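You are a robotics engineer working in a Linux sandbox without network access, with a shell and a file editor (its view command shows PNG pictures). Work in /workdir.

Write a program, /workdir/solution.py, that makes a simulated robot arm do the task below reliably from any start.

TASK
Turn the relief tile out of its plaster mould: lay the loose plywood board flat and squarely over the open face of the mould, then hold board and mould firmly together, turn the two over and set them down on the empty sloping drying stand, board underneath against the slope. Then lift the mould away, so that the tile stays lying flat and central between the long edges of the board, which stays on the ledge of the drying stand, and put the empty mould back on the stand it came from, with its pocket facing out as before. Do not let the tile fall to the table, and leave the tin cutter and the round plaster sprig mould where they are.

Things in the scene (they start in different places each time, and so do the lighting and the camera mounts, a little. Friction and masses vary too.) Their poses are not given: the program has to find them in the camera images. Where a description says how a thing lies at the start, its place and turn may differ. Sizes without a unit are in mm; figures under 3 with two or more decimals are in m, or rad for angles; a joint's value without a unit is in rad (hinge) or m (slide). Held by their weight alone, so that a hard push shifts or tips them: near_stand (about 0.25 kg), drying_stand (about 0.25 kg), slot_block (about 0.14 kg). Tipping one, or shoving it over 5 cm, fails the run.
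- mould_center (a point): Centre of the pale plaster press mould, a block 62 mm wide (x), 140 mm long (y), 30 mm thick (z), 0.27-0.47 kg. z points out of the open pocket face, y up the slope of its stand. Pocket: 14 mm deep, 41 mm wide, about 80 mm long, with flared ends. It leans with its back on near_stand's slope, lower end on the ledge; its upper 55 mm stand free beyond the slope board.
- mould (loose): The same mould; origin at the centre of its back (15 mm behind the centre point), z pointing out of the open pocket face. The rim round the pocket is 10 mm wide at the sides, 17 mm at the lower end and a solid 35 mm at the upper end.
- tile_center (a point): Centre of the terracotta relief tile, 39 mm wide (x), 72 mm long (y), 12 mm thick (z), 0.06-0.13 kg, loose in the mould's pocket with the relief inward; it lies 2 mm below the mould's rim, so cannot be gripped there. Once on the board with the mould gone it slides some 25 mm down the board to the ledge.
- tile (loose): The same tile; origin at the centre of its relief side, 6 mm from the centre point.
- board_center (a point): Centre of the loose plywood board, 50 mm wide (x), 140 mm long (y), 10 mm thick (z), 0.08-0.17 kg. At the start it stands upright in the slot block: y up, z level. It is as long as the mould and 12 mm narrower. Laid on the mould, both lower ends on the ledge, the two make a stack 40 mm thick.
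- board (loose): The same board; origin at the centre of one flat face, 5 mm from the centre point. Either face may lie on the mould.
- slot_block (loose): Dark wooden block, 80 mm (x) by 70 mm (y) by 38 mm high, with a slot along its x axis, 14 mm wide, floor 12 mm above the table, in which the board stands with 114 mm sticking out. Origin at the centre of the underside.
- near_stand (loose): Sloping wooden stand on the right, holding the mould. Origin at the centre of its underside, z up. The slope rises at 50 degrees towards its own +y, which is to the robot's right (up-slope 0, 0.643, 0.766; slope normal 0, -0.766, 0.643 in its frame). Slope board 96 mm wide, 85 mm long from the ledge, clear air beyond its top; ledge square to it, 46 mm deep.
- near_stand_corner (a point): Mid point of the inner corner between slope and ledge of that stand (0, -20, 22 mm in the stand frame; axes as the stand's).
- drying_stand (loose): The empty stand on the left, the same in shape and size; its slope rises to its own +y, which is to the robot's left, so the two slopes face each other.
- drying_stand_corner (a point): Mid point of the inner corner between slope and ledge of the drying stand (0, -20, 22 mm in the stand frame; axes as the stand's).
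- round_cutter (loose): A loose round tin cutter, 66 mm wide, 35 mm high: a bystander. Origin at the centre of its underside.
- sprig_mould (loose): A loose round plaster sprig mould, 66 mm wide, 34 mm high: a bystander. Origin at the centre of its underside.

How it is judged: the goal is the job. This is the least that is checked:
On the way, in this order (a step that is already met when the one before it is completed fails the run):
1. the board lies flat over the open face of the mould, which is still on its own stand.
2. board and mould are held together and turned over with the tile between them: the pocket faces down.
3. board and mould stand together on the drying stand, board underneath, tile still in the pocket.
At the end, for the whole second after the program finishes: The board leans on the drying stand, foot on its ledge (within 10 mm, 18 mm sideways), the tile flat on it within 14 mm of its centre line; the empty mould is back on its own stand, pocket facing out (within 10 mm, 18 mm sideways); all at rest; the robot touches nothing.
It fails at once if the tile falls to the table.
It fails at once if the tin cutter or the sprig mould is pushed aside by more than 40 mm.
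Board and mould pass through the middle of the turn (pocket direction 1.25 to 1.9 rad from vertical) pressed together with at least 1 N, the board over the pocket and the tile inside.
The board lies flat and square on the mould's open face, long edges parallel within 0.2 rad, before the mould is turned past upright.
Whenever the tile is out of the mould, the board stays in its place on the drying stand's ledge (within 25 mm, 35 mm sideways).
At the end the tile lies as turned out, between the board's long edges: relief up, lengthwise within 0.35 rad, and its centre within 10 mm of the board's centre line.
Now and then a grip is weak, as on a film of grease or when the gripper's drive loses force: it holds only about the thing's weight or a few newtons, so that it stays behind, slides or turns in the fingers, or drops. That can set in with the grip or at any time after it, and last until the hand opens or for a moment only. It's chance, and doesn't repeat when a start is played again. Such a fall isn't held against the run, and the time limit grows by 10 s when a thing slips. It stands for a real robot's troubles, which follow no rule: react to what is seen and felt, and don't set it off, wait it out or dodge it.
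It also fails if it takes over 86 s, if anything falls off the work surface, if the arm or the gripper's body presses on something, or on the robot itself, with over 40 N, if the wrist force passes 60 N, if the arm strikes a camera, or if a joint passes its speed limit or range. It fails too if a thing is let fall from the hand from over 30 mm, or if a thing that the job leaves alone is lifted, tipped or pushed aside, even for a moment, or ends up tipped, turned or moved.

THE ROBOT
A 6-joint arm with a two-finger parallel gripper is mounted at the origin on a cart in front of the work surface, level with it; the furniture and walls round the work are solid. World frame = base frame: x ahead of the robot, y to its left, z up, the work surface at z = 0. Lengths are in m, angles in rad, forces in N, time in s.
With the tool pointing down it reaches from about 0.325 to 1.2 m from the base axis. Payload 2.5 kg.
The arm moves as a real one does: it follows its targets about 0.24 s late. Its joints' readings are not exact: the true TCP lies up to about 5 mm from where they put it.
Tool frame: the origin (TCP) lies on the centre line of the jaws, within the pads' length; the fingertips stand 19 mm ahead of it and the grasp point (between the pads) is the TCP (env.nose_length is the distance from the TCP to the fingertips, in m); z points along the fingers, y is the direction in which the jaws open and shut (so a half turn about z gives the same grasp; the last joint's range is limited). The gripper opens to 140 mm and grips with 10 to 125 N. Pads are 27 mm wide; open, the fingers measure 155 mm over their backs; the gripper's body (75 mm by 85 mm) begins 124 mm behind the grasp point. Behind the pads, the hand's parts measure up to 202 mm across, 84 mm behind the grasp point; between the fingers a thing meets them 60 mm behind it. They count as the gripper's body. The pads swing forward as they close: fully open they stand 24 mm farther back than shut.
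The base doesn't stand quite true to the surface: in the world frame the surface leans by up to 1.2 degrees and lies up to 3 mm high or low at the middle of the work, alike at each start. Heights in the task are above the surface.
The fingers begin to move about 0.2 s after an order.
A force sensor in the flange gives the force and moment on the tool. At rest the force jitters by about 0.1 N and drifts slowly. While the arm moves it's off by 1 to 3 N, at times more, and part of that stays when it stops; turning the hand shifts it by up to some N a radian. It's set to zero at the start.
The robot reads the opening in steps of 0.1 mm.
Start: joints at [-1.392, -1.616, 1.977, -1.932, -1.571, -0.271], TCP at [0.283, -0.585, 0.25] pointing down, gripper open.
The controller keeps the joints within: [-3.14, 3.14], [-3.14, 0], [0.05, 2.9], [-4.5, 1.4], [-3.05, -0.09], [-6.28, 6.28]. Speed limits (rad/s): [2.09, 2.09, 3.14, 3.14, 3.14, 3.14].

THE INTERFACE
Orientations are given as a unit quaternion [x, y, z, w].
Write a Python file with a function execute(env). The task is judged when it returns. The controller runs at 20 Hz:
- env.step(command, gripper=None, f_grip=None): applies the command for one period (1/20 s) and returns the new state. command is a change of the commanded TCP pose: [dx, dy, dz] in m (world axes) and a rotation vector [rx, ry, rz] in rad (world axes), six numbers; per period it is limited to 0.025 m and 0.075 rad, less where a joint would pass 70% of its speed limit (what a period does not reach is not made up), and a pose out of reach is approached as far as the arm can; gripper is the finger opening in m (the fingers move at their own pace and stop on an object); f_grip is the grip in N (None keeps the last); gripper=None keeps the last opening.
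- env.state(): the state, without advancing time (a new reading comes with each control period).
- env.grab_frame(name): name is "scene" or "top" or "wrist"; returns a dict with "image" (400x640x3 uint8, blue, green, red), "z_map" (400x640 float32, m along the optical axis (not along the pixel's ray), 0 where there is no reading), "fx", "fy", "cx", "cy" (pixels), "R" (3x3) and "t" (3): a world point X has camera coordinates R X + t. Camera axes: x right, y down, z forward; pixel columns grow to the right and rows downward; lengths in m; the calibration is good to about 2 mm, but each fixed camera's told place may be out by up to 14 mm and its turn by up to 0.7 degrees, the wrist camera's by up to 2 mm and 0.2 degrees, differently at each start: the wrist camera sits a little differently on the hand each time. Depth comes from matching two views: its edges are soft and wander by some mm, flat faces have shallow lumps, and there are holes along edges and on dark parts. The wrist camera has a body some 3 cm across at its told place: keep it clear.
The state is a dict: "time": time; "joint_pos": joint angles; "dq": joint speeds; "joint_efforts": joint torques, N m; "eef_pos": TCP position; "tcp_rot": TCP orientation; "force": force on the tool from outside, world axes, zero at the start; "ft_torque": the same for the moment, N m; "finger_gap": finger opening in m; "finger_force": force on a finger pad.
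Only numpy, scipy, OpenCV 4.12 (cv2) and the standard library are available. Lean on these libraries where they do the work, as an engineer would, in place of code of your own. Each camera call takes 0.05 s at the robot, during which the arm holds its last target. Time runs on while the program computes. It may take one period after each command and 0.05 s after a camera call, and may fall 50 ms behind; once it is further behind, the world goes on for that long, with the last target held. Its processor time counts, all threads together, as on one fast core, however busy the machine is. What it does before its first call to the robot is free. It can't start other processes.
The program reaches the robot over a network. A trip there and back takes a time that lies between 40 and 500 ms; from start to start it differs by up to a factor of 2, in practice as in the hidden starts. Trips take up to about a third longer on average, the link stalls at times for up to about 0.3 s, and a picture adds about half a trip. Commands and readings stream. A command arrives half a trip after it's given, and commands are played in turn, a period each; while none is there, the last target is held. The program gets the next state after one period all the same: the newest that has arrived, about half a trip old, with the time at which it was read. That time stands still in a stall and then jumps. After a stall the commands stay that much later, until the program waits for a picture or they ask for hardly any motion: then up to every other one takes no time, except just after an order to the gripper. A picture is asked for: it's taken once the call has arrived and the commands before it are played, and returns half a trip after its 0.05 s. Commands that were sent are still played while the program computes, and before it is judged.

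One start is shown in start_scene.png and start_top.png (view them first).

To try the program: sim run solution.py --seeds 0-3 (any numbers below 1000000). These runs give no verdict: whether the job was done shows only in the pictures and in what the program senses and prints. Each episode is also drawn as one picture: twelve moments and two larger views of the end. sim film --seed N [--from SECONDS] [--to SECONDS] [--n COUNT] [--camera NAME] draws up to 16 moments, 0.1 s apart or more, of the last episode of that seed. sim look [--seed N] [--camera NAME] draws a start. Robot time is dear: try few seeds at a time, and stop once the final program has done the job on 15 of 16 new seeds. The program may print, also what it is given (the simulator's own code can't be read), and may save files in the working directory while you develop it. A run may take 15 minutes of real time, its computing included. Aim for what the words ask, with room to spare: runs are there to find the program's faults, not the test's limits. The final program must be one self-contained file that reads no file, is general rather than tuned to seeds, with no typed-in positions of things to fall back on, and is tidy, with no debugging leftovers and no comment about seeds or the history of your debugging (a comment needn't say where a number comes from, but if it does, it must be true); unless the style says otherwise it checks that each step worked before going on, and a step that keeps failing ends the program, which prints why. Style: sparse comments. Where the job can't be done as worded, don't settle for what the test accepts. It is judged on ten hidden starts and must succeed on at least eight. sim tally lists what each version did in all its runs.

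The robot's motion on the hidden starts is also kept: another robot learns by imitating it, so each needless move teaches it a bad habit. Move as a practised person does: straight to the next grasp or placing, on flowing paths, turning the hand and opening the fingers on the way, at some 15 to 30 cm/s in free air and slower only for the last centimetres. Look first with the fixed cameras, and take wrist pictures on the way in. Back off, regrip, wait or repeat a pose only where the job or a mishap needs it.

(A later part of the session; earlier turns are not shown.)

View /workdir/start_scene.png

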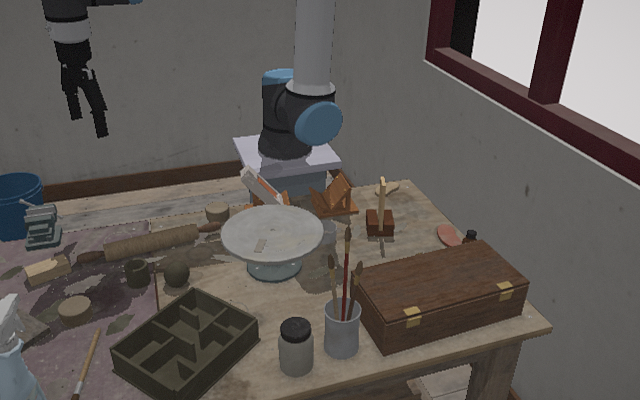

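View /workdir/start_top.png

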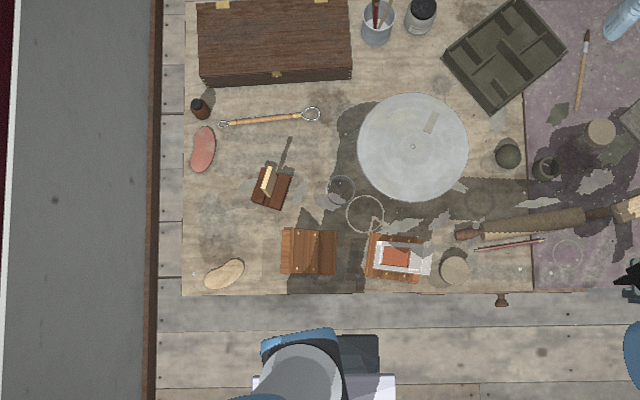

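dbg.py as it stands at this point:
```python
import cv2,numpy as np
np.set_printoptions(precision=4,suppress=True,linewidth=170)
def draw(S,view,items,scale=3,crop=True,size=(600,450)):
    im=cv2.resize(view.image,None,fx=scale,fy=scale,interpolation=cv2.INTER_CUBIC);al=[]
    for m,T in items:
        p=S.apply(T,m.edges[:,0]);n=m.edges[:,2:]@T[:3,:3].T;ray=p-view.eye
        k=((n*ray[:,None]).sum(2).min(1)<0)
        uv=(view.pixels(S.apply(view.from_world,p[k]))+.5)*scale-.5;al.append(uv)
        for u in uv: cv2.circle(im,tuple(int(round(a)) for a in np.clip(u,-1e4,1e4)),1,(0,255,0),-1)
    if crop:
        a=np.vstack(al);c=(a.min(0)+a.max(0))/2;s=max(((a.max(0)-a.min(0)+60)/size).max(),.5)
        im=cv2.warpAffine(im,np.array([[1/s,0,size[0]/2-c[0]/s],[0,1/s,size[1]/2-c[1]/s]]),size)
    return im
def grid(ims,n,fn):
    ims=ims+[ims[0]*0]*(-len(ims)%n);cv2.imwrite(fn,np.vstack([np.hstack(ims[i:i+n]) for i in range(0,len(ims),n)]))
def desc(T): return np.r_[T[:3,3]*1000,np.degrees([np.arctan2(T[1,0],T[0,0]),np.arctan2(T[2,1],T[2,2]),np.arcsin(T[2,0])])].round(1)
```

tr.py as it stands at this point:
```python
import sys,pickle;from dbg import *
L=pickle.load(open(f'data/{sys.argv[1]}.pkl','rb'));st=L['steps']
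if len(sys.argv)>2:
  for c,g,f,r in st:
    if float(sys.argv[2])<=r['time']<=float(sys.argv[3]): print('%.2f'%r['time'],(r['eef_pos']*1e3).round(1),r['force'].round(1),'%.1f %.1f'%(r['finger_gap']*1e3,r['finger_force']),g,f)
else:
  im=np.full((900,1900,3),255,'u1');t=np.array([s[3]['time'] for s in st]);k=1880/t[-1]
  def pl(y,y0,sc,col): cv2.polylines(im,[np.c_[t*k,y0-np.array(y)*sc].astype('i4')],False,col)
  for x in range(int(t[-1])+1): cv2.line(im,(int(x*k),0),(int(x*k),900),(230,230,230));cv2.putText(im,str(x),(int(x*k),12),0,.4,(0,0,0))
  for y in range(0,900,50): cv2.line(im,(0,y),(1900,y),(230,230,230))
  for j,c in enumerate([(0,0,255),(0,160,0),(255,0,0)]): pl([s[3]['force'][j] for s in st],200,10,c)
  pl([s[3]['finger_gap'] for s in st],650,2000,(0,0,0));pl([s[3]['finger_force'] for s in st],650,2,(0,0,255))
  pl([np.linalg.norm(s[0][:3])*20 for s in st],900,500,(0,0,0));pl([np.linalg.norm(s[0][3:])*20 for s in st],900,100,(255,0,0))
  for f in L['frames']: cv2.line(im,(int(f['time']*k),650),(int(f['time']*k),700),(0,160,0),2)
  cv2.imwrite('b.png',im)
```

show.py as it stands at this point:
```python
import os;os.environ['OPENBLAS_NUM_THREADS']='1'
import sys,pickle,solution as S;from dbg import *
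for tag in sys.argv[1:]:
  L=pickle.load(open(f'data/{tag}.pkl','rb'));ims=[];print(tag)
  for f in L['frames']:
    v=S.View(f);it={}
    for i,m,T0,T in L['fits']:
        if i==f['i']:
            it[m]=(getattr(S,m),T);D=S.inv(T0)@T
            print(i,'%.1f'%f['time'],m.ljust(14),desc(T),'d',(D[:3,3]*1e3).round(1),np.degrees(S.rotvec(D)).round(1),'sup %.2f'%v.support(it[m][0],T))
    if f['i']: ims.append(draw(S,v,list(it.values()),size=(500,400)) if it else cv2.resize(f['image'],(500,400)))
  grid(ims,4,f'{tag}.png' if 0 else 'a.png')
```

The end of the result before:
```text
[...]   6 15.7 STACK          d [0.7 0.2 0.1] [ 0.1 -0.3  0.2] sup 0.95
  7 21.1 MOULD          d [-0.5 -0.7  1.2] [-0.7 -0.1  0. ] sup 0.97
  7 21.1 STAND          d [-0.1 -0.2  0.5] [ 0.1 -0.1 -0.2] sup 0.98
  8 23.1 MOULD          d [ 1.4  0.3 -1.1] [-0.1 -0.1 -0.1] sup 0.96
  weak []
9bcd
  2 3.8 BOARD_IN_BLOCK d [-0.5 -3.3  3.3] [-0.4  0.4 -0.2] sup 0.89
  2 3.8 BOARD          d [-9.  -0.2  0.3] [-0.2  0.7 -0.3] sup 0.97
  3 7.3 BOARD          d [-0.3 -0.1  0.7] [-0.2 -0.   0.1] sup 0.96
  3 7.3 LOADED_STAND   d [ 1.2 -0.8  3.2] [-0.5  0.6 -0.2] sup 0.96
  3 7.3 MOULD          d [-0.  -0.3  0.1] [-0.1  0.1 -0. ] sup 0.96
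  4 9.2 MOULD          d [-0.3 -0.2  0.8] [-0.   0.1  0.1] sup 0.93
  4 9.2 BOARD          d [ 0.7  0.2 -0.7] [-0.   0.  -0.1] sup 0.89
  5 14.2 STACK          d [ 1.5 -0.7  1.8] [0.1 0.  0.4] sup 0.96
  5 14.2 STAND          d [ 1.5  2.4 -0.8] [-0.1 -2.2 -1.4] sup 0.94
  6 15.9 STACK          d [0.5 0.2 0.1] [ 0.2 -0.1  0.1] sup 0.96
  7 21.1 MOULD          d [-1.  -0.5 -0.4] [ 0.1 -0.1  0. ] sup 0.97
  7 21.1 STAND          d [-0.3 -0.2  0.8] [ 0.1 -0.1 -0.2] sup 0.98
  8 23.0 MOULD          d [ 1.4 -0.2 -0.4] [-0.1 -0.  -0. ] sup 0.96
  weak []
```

```bash
cd /workdir; cat > ends.py <<'E'
import sys,pickle;from dbg import *
ims=[]
for tag in sys.argv[1:]:
  L=pickle.load(open(f'data/{tag}.pkl','rb'));f=[f for f in L['frames'] if f['name']=='top'][-1]
  im=cv2.resize(f['image'][150:300,190:460],None,fx=1.8,fy=1.8,interpolation=cv2.INTER_CUBIC);cv2.putText(im,tag,(5,20),0,.7,(0,255,0),2);ims.append(im)
grid(ims,4,'a.png')
E
python3 ends.py $(grep -o 'log ....' out.txt | cut -c5-)
cat > g.py <<'E'
import pickle,solution as S;from dbg import *
from scipy.spatial.transform import Rotation as Ro
ims=[]
for tag in ['9a81','863c']:
  L=pickle.load(open(f'data/{tag}.pkl','rb'));s=L['steps'][0][3]
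  cam=S.inv(S.pose(s['eef_pos'],Ro.from_quat(s['tcp_rot']).as_matrix()))@S.View(L['frames'][0]).camera
  for i in (0,2,3,7):
    v=S.View(L['frames'][i]);P=S.apply(cam@v.from_world,v.cloud(1));dark=v.image[v.depth>0].max(1)<45
    m=dark&(P[:,2]<.04)&(abs(P[:,0])<.05);P=P[m];im=np.zeros((450,480,3),'u1');im[::20]=60;im[:,::20]=60;im[100]=120;im[:,240]=120
    u=(240+P[:,1]*2000).astype(int);w=(100-P[:,2]*2000).astype(int);k=(u>=0)&(u<480)&(w<450);im[w[k],u[k]]=cv2.applyColorMap(np.clip(P[k,0]*4000+128,0,255).astype('u1')[:,None],cv2.COLORMAP_TURBO)[:,0];ims.append(im)
    k=(P[:,2]>-.02)&(P[:,2]<0);print(np.percentile(P[k,0],[50,75,90,98]))
grid(ims,4,'b.png')
E
python3 g.py; python3 tr.py 289e 17.8 19.6
```

View /workdir/a.png

View /workdir/b.png

```text
[0.0033 0.0105 0.0121 0.0129]
[0.0055 0.0118 0.0124 0.0126]
[-0.0011  0.0124  0.0129  0.013 ]
[0.0123 0.0124 0.0125 0.0127]
[0.003  0.0096 0.0119 0.0125]
[0.0065 0.0121 0.0126 0.0129]
[0.001  0.0122 0.0127 0.0131]
[0.0125 0.0127 0.013  0.0133]
17.82 [496.4 207.4 130.5] [ 0.3 -0.  -1.4] 100.0 0.0 None None
17.88 [496.4 207.4 130.5] [ 0.4 -0.3 -1.1] 100.0 0.0 None None
17.92 [496.4 207.4 130.5] [ 0.6 -0.5 -1.1] 95.9 0.0 None None
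17.98 [496.4 207.3 130.5] [ 0.7 -0.7 -1. ] 81.8 0.0 None None
18.02 [496.4 207.3 130.5] [ 0.4 -1.1 -0.9] 71.4 0.0 None None
18.07 [496.4 207.3 130.6] [-3.3 -4.6 12.3] 60.4 61.1 None None
18.12 [496.6 207.4 130.7] [ 0.1 -0.1  3.1] 60.4 60.5 None None
18.17 [496.6 207.4 130.7] [ 0.4 -0.3  3.1] 60.4 60.6 None None
18.22 [496.6 207.4 130.7] [ 0.6 -0.6  3.1] 60.4 60.6 None None
18.27 [496.6 207.4 130.7] [ 1.2 -0.6  2.1] 60.3 61.0 None None
18.32 [496.6 207.4 130.7] [ 2.6 -2.3  0. ] 60.8 44.1 None None
18.38 [496.5 207.3 130.6] [ 2.  -1.3 -0.5] 61.6 12.3 None None
18.43 [496.5 207.3 130.6] [ 1.9 -1.2 -0.8] 61.7 9.7 None None
18.48 [496.5 207.2 130.7] [ 1.9 -0.6 -1.5] 61.7 9.4 None None
18.52 [496.4 207.1 130.9] [ 2.1 -0.4 -1.5] 61.7 9.3 None None
18.57 [496.3 206.8 131.2] [ 1.8 -0.3 -1.8] 61.7 9.2 None None
18.62 [496.3 206.4 131.7] [ 1.8 -0.1 -1.6] 61.7 9.2 None None
18.67 [496.2 205.9 132.2] [ 0.9  0.2 -1.8] 61.7 9.1 None None
18.73 [496.  205.2 133.1] [ 1.4  0.1 -2.2] 61.7 9.0 None None
18.77 [495.9 204.4 134. ] [ 1.1 -0.5 -2.1] 61.7 8.9 None None
18.82 [495.7 203.6 135. ] [ 1.2 -0.5 -1.8] 61.7 8.8 None None
18.88 [495.6 202.7 136. ] [ 0.9  0.1 -1.9] 61.7 8.7 None None
18.93 [495.4 201.8 137. ] [ 1.3 -0.6 -1.6] 61.7 8.5 None None
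18.98 [495.2 200.9 138.1] [ 1.  -0.4 -1.5] 61.7 8.3 None None
19.02 [495.1 200.1 139.2] [ 0.8 -0.3 -1.9] 61.7 8.1 None None
19.07 [494.9 199.  140.9] [ 0.6 -2.4 -3.6] 59.9 63.0 None None
19.12 [494.5 197.8 142.5] [ 0.3 -1.2 -5. ] 59.9 63.1 None None
19.17 [494.1 196.6 144.4] [ 0.9 -1.3 -5.3] 59.9 63.1 None None
19.23 [493.6 194.8 148.1] [-0.3 -1.6 -5.3] 59.9 63.1 None None
19.26 [493.3 193.5 150.7] [ 0.7 -1.3 -4.5] 59.9 63.1 None None
19.32 [492.6 190.8 156.4] [ 1.5 -0.9 -5.5] 59.9 63.1 None None
19.36 [492.  188.5 161.2] [ 0.4 -1.7 -3.9] 59.9 63.1 None None
19.43 [490.7 184.2 169.6] [-0.3 -0.8 -3.7] 59.9 63.2 None None
19.47 [489.6 180.9 174.9] [ 0.8 -0.2 -4.6] 59.9 63.1 None None
19.52 [488.  175.9 182.2] [ 2.9 -0.9 -3.8] 59.9 63.1 None None
19.57 [486.5 171.2 188. ] [ 1.5  0.2 -2.7] 59.9 63.1 None None
```

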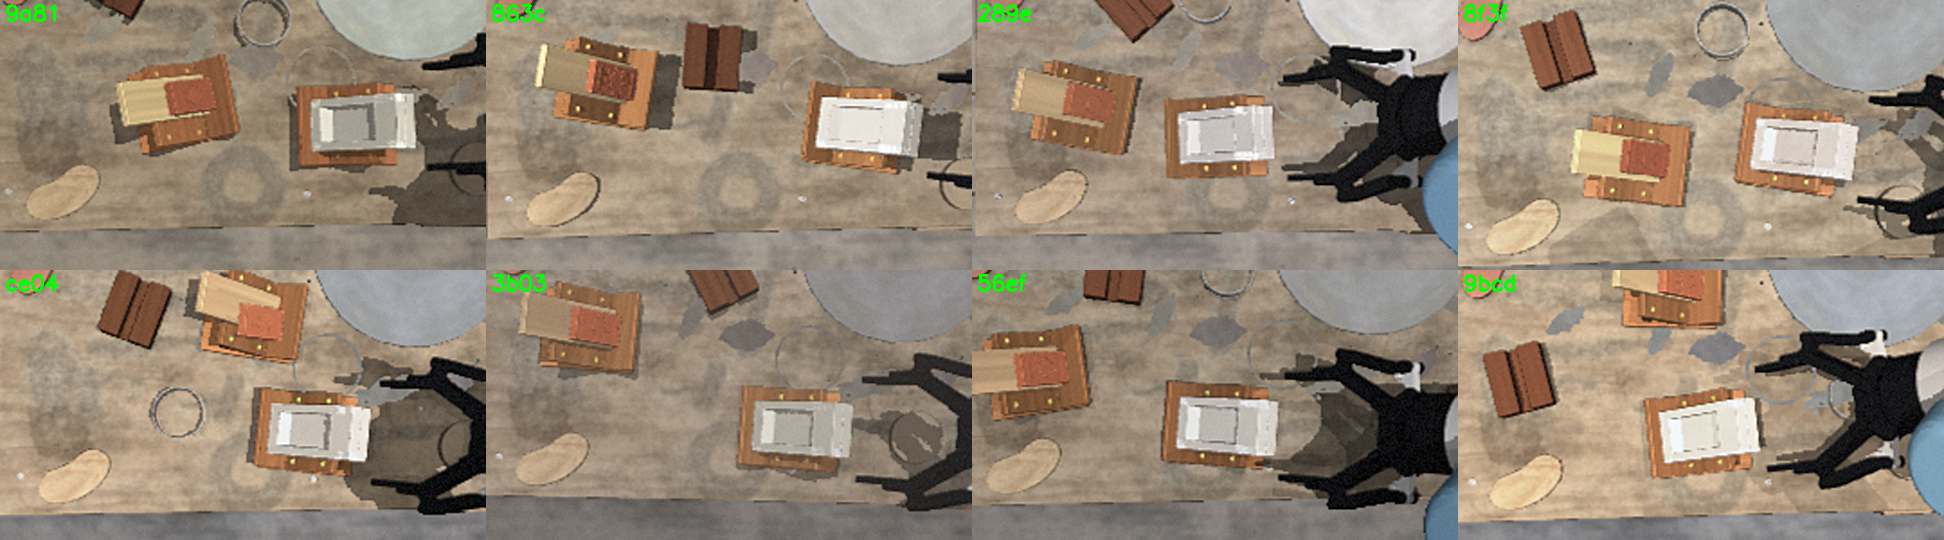

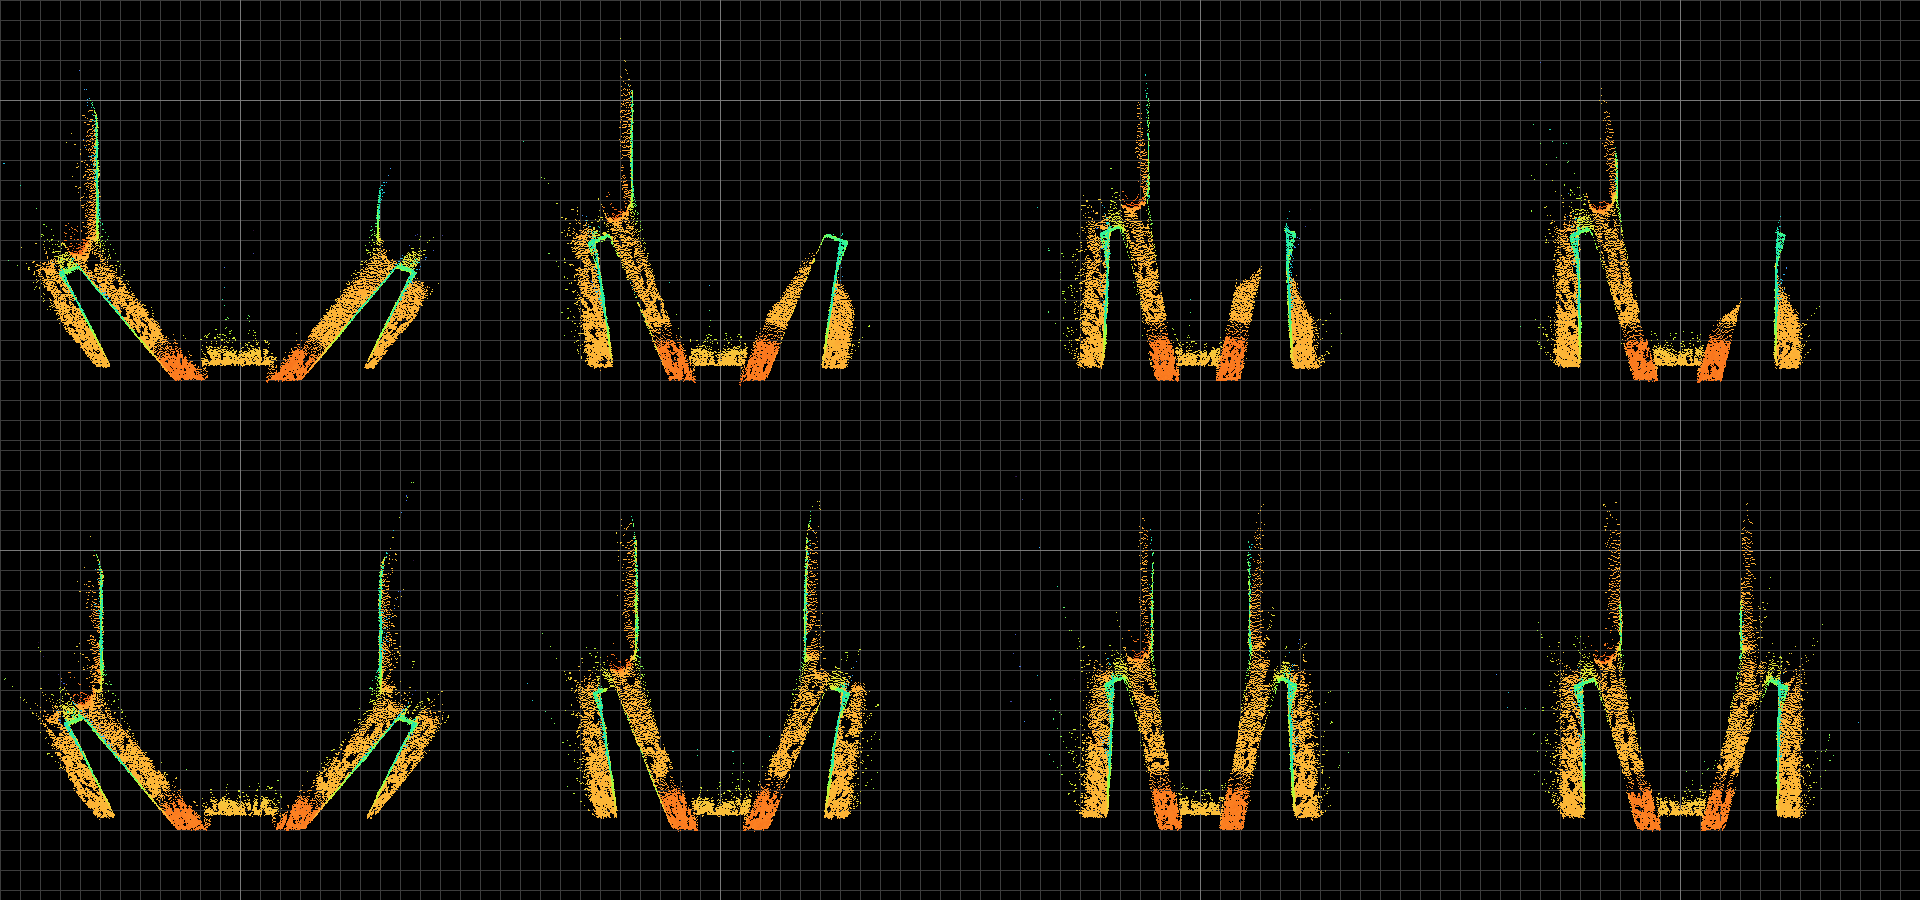

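```bash
cd /workdir; python3 tr.py ce04 17.3 19.6; sim film --seed 5 --from 17.4 --to 19.6 --n 12 --camera wrist;  sim film --seed 5 --from 17.4 --to 19.6 --n 12 --camera top; python3 show.py ce04 >/dev/null
```

View /workdir/pics/film_16_5.png

```text
17.34 [581.7  21.8 131.5] [ 1.6  3.  -2. ] 100.0 0.0 None None
17.39 [581.7  21.5 131.5] [ 0.9  3.9 -2. ] 100.0 0.0 None None
17.43 [581.7  21.3 131.6] [ 2.   3.7 -2.8] 100.0 0.0 None None
17.49 [581.7  21.1 131.6] [ 1.7  3.6 -2.6] 100.0 0.0 None None
17.53 [581.7  20.9 131.7] [ 2.1  3.5 -3. ] 100.0 0.0 None None
17.58 [581.8  20.7 131.7] [ 2.   3.1 -3.1] 100.0 0.0 None None
17.63 [581.8  20.6 131.8] [ 2.   3.2 -3.3] 100.0 0.0 None None
17.69 [581.8  20.4 131.8] [ 2.1  3.3 -4.1] 100.0 0.0 0.0 60
17.74 [581.8  20.4 131.8] [ 3.   3.2 -4.4] 100.0 0.0 None None
17.78 [581.8  20.3 131.8] [ 2.8  3.7 -4.2] 100.0 0.0 None None
17.83 [581.8  20.3 131.8] [ 2.4  3.4 -4.1] 100.0 0.0 None None
17.89 [581.8  20.3 131.8] [ 2.9  2.9 -4.2] 100.0 0.0 None None
17.94 [581.8  20.2 131.9] [ 2.8  3.  -4. ] 90.1 0.0 None None
17.99 [581.8  20.2 131.9] [ 3.3  3.4 -3.9] 77.6 0.0 None None
18.03 [581.8  20.2 131.9] [ 2.9  3.4 -3.4] 67.2 0.0 None None
18.09 [581.9  20.2 132.1] [ 2.   4.2 -1. ] 60.4 60.9 None None
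18.13 [581.9  20.2 132. ] [ 2.   4.2 -1.1] 60.4 61.1 None None
18.18 [581.9  20.2 132. ] [ 1.9  4.2 -0.9] 60.4 61.1 None None
18.24 [581.9  20.2 132. ] [ 1.7  4.2 -0.8] 60.4 61.1 None None
18.28 [581.9  20.2 132. ] [ 2.1  3.8 -1.4] 60.4 61.1 None None
18.34 [581.9  20.2 132. ] [ 2.1  3.9 -1.1] 60.4 61.2 None None
18.39 [581.9  20.2 132. ] [ 2.2  4.1 -1.6] 60.4 61.2 None None
18.44 [581.9  20.2 132. ] [ 2.8  4.6 -2.5] 60.4 61.1 None None
18.48 [581.9  20.1 132.1] [ 3.7  4.3 -3.6] 60.4 61.1 None None
18.53 [581.8  20.  132.3] [ 3.9  3.6 -5.7] 60.4 60.9 None None
18.58 [581.7  19.7 132.5] [ 3.8  3.9 -6.1] 60.4 60.8 None None
18.63 [581.5  19.2 132.9] [ 2.8  3.8 -6.7] 60.4 60.8 None None
18.68 [581.3  18.6 133.6] [ 2.9  3.3 -7.1] 60.4 60.7 None None
18.73 [581.2  17.9 134.3] [ 3.4  2.8 -7.3] 60.4 60.6 None None
18.79 [580.9  17.  135.3] [ 3.7  2.7 -7.8] 60.4 60.6 None None
18.84 [580.7  16.2 136.3] [ 2.9  2.9 -7.9] 60.3 60.7 None None
18.89 [580.6  15.3 137.3] [ 2.6  3.4 -7.7] 60.3 61.0 None None
18.93 [580.4  14.6 138.2] [ 2.8  3.2 -7.8] 60.3 61.0 None None
18.99 [580.2  13.5 139.5] [ 2.7  3.1 -8.3] 60.3 61.0 None None
19.03 [580.1  12.6 140.5] [ 2.7  3.5 -8.1] 60.3 61.0 None None
19.08 [579.8  11.6 142. ] [ 2.7  2.8 -8.4] 60.3 61.0 None None
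19.13 [579.6  10.4 143.9] [ 2.8  3.4 -8.4] 60.3 61.0 None None
19.19 [579.    8.9 146.8] [ 2.8  3.6 -9.5] 60.3 60.9 None None
19.23 [578.3   7.7 149.7] [ 4.   3.  -9.6] 60.3 60.9 None None
19.29 [576.8   6.1 154.9] [  3.7   2.5 -10.3] 60.3 60.9 None None
19.33 [575.3   4.8 159.4] [ 3.4  2.6 -9.8] 60.3 60.9 None None
19.38 [573.1   3.6 164.4] [ 4.5  3.3 -9.2] 60.3 60.9 None None
19.44 [568.7   1.5 173. ] [ 3.6  3.2 -6.3] 60.3 61.0 None None
19.48 [565.4  -0.  178.5] [ 3.9  5.2 -7.8] 60.3 61.0 None None
19.53 [561.   -2.1 184.7] [ 4.1  3.7 -8.2] 60.3 61.0 None None
19.59 [555.4  -4.7 191.4] [ 3.2  3.6 -6.5] 60.3 61.0 None None
picture: /workdir/pics/part_0_5.png
picture: /workdir/pics/part_1_5.png
```

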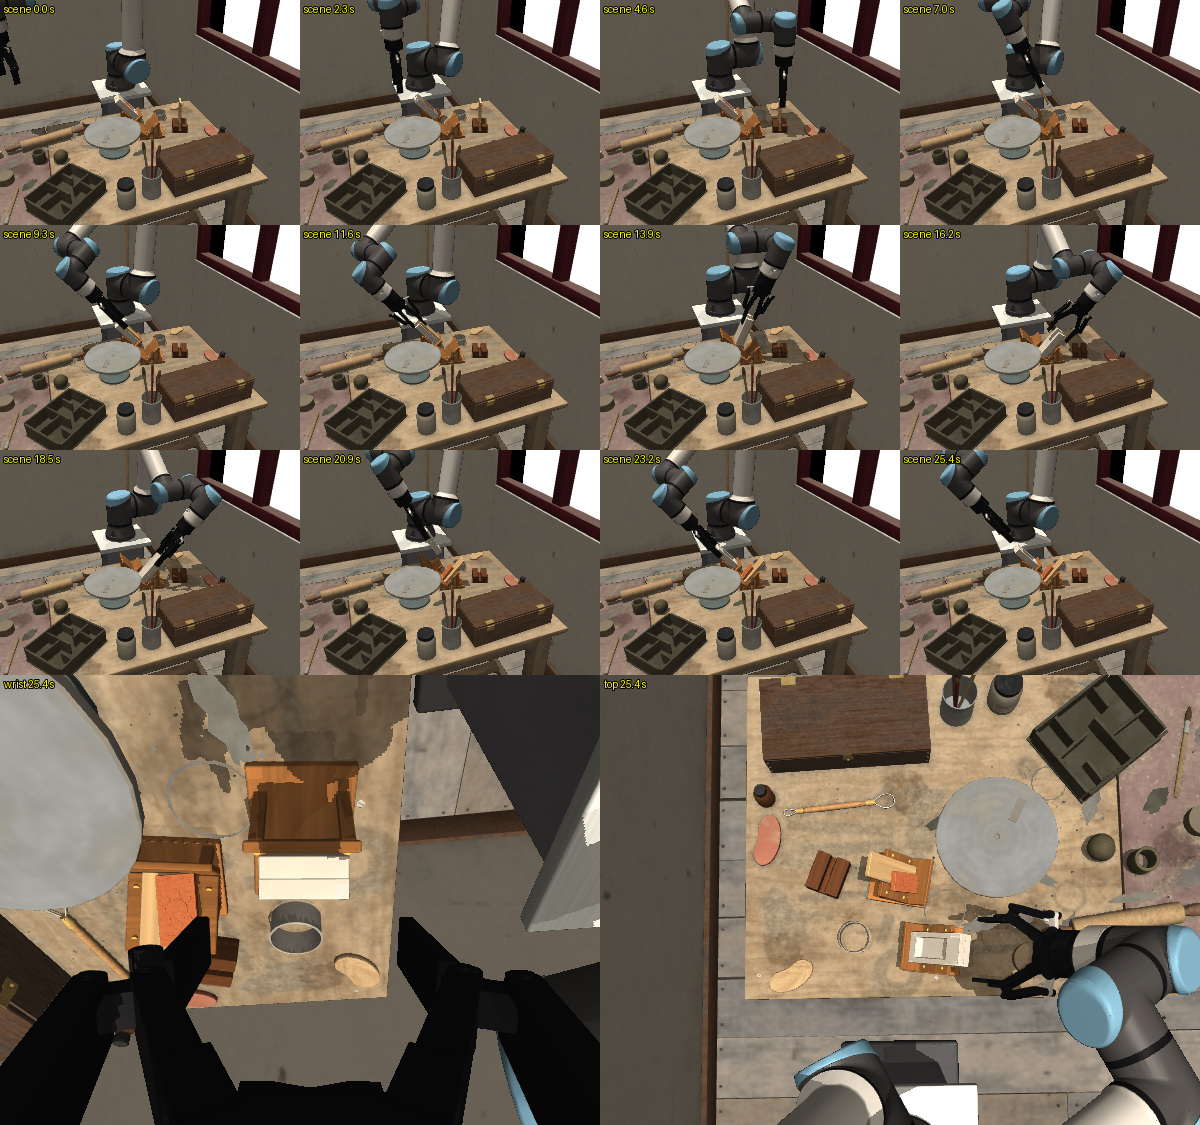

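View /workdir/pics/part_0_5.png

```bash
cd /workdir; python3 tr.py ce04 19.5 20.9; sim film --seed 5 --from 19.3 --to 20.4 --n 12 --camera wrist
```

View /workdir/pics/part_2_5.png

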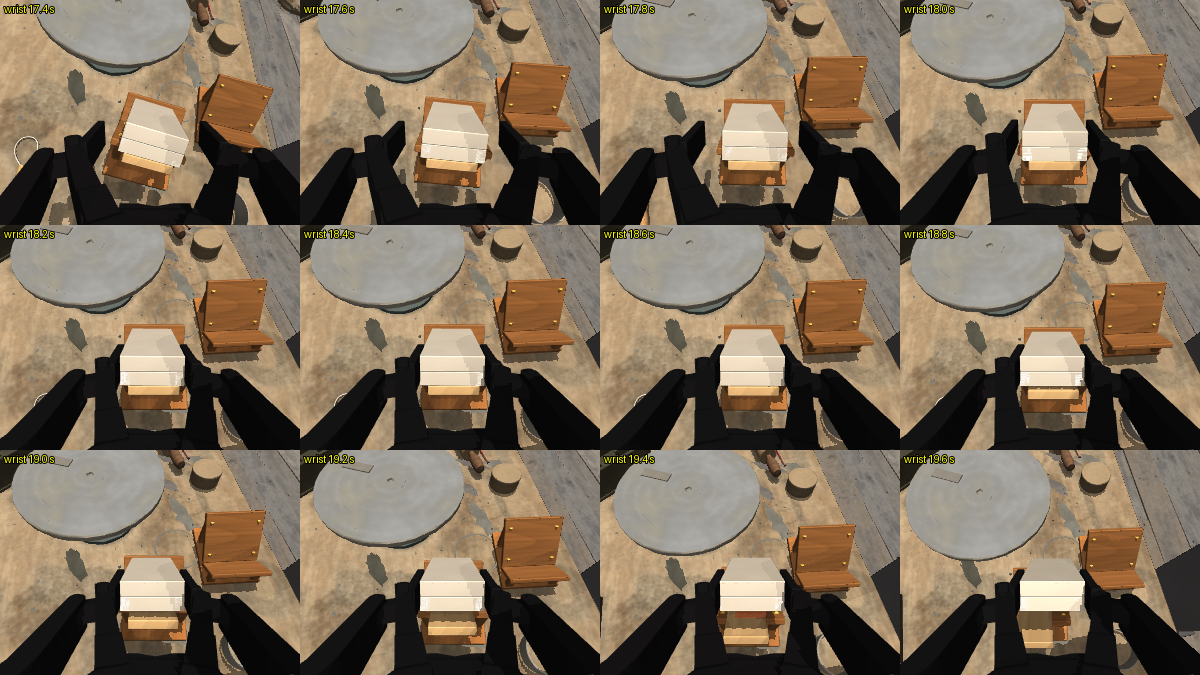

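```text
19.53 [561.   -2.1 184.7] [ 4.1  3.7 -8.2] 60.3 61.0 None None
19.59 [555.4  -4.7 191.4] [ 3.2  3.6 -6.5] 60.3 61.0 None None
19.64 [550.4  -7.2 196.7] [ 3.3  4.7 -6.9] 60.3 61.0 None None
19.68 [546.1  -9.4 200.8] [ 3.3  4.4 -6.7] 60.3 60.9 None None
19.73 [540.9 -12.2 205.4] [ 3.2  3.2 -5.1] 60.3 60.9 None None
19.79 [534.8 -15.6 210.4] [ 4.3  3.7 -5.2] 60.3 60.9 None None
19.83 [530.5 -18.1 213.7] [ 3.1  2.4 -4.4] 60.3 60.9 None None
19.88 [525.3 -21.2 217.6] [ 3.8  2.4 -5.4] 60.3 60.9 None None
19.93 [519.9 -24.3 220.9] [ 4.4  0.8 -4.8] 60.3 60.9 None None
19.98 [515.5 -27.  223.5] [ 2.9  0.8 -4.3] 60.3 60.9 None None
20.03 [509.2 -30.8 226.5] [ 3.4 -0.3 -3.2] 60.3 60.9 None None
20.08 [503.7 -34.1 228.4] [ 1.7 -0.  -2.8] 60.3 60.9 None None
20.14 [497.1 -38.  229.8] [ 2.5  0.1 -4.3] 60.3 60.9 None None
20.19 [491.4 -41.3 230.3] [ 3.1 -0.7 -3. ] 60.3 60.9 None None
20.23 [486.6 -44.1 230.3] [ 3.6  0.7 -3.5] 60.3 60.9 None None
20.29 [479.8 -48.  229.7] [ 1.9  0.2 -4.4] 60.3 60.9 None None
20.33 [474.9 -50.8 228.9] [ 3.6 -1.  -3.7] 60.3 60.9 None None
20.38 [469.1 -54.2 227.7] [ 3.7 -0.7 -2.7] 60.3 60.9 None None
20.43 [463.3 -57.6 226.1] [ 2.3 -1.  -3.2] 60.3 60.9 None None
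20.48 [457.5 -60.9 224.2] [ 2.8 -0.  -2.1] 60.3 60.9 None None
20.54 [450.9 -64.8 221.8] [ 2.5 -1.1 -2. ] 60.3 60.9 None None
20.58 [446.3 -67.4 219.9] [ 2.3 -2.  -2.4] 60.3 60.9 None None
20.63 [441.2 -70.5 217.6] [ 1.7 -2.1 -3.7] 60.3 60.9 None None
20.68 [436.5 -73.2 215.5] [ 1.1 -4.3 -3.7] 60.3 60.9 None None
20.74 [432.1 -75.9 213.5] [ 1.6 -5.  -4.5] 60.3 60.9 None None
20.78 [429.6 -77.4 212.4] [ 1.3 -4.3 -4.7] 60.3 60.9 None None
picture: /workdir/pics/part_2_5.png
```

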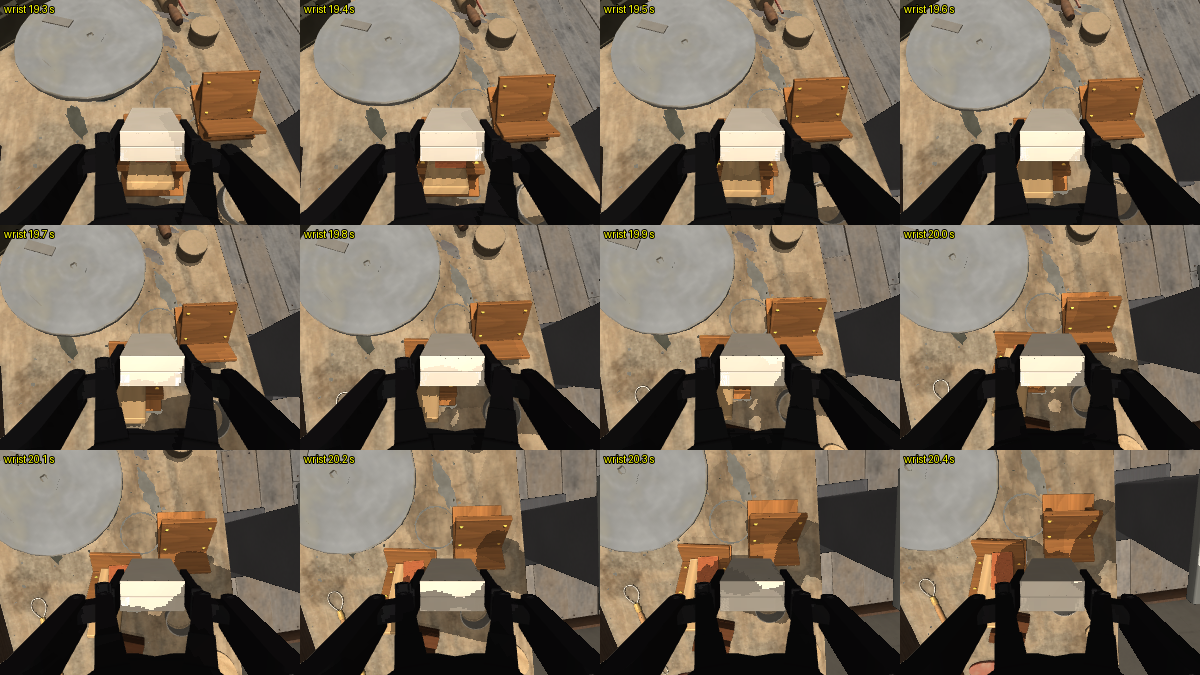

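```bash
cd /workdir; sim film --seed 5 --from 18.9 --to 20.0 --n 12 --camera scene;sim film --seed 5 --from 19.2 --to 19.5 --n 4 --camera wrist; sim film --seed 5 --from 19.5 --to 20.6 --n 12 --camera top; python3 - <<'E'
import cv2,numpy as np
for i in (3,4,5): print(cv2.imread(f'pics/part_{i}_5.png').shape)
def t(fn,box,s):
    im=cv2.imread(fn);return [cv2.resize(im[r*225:(r+1)*225,c*300:(c+1)*300][box[1]:box[3],box[0]:box[2]],(s,s),interpolation=cv2.INTER_CUBIC) for r in range(im.shape[0]//225) for c in range(4)]
from dbg import grid
grid(t('pics/part_3_5.png',(125,85,185,145),320)+t('pics/part_5_5.png',(120,75,180,135),320),6,'a.png')
E
```

View /workdir/a.png

View /workdir/pics/part_4_5.png

```text
picture: /workdir/pics/part_3_5.png
picture: /workdir/pics/part_4_5.png
picture: /workdir/pics/part_5_5.png
(675, 1200, 3)
(900, 1200, 3)
(675, 1200, 3)
```

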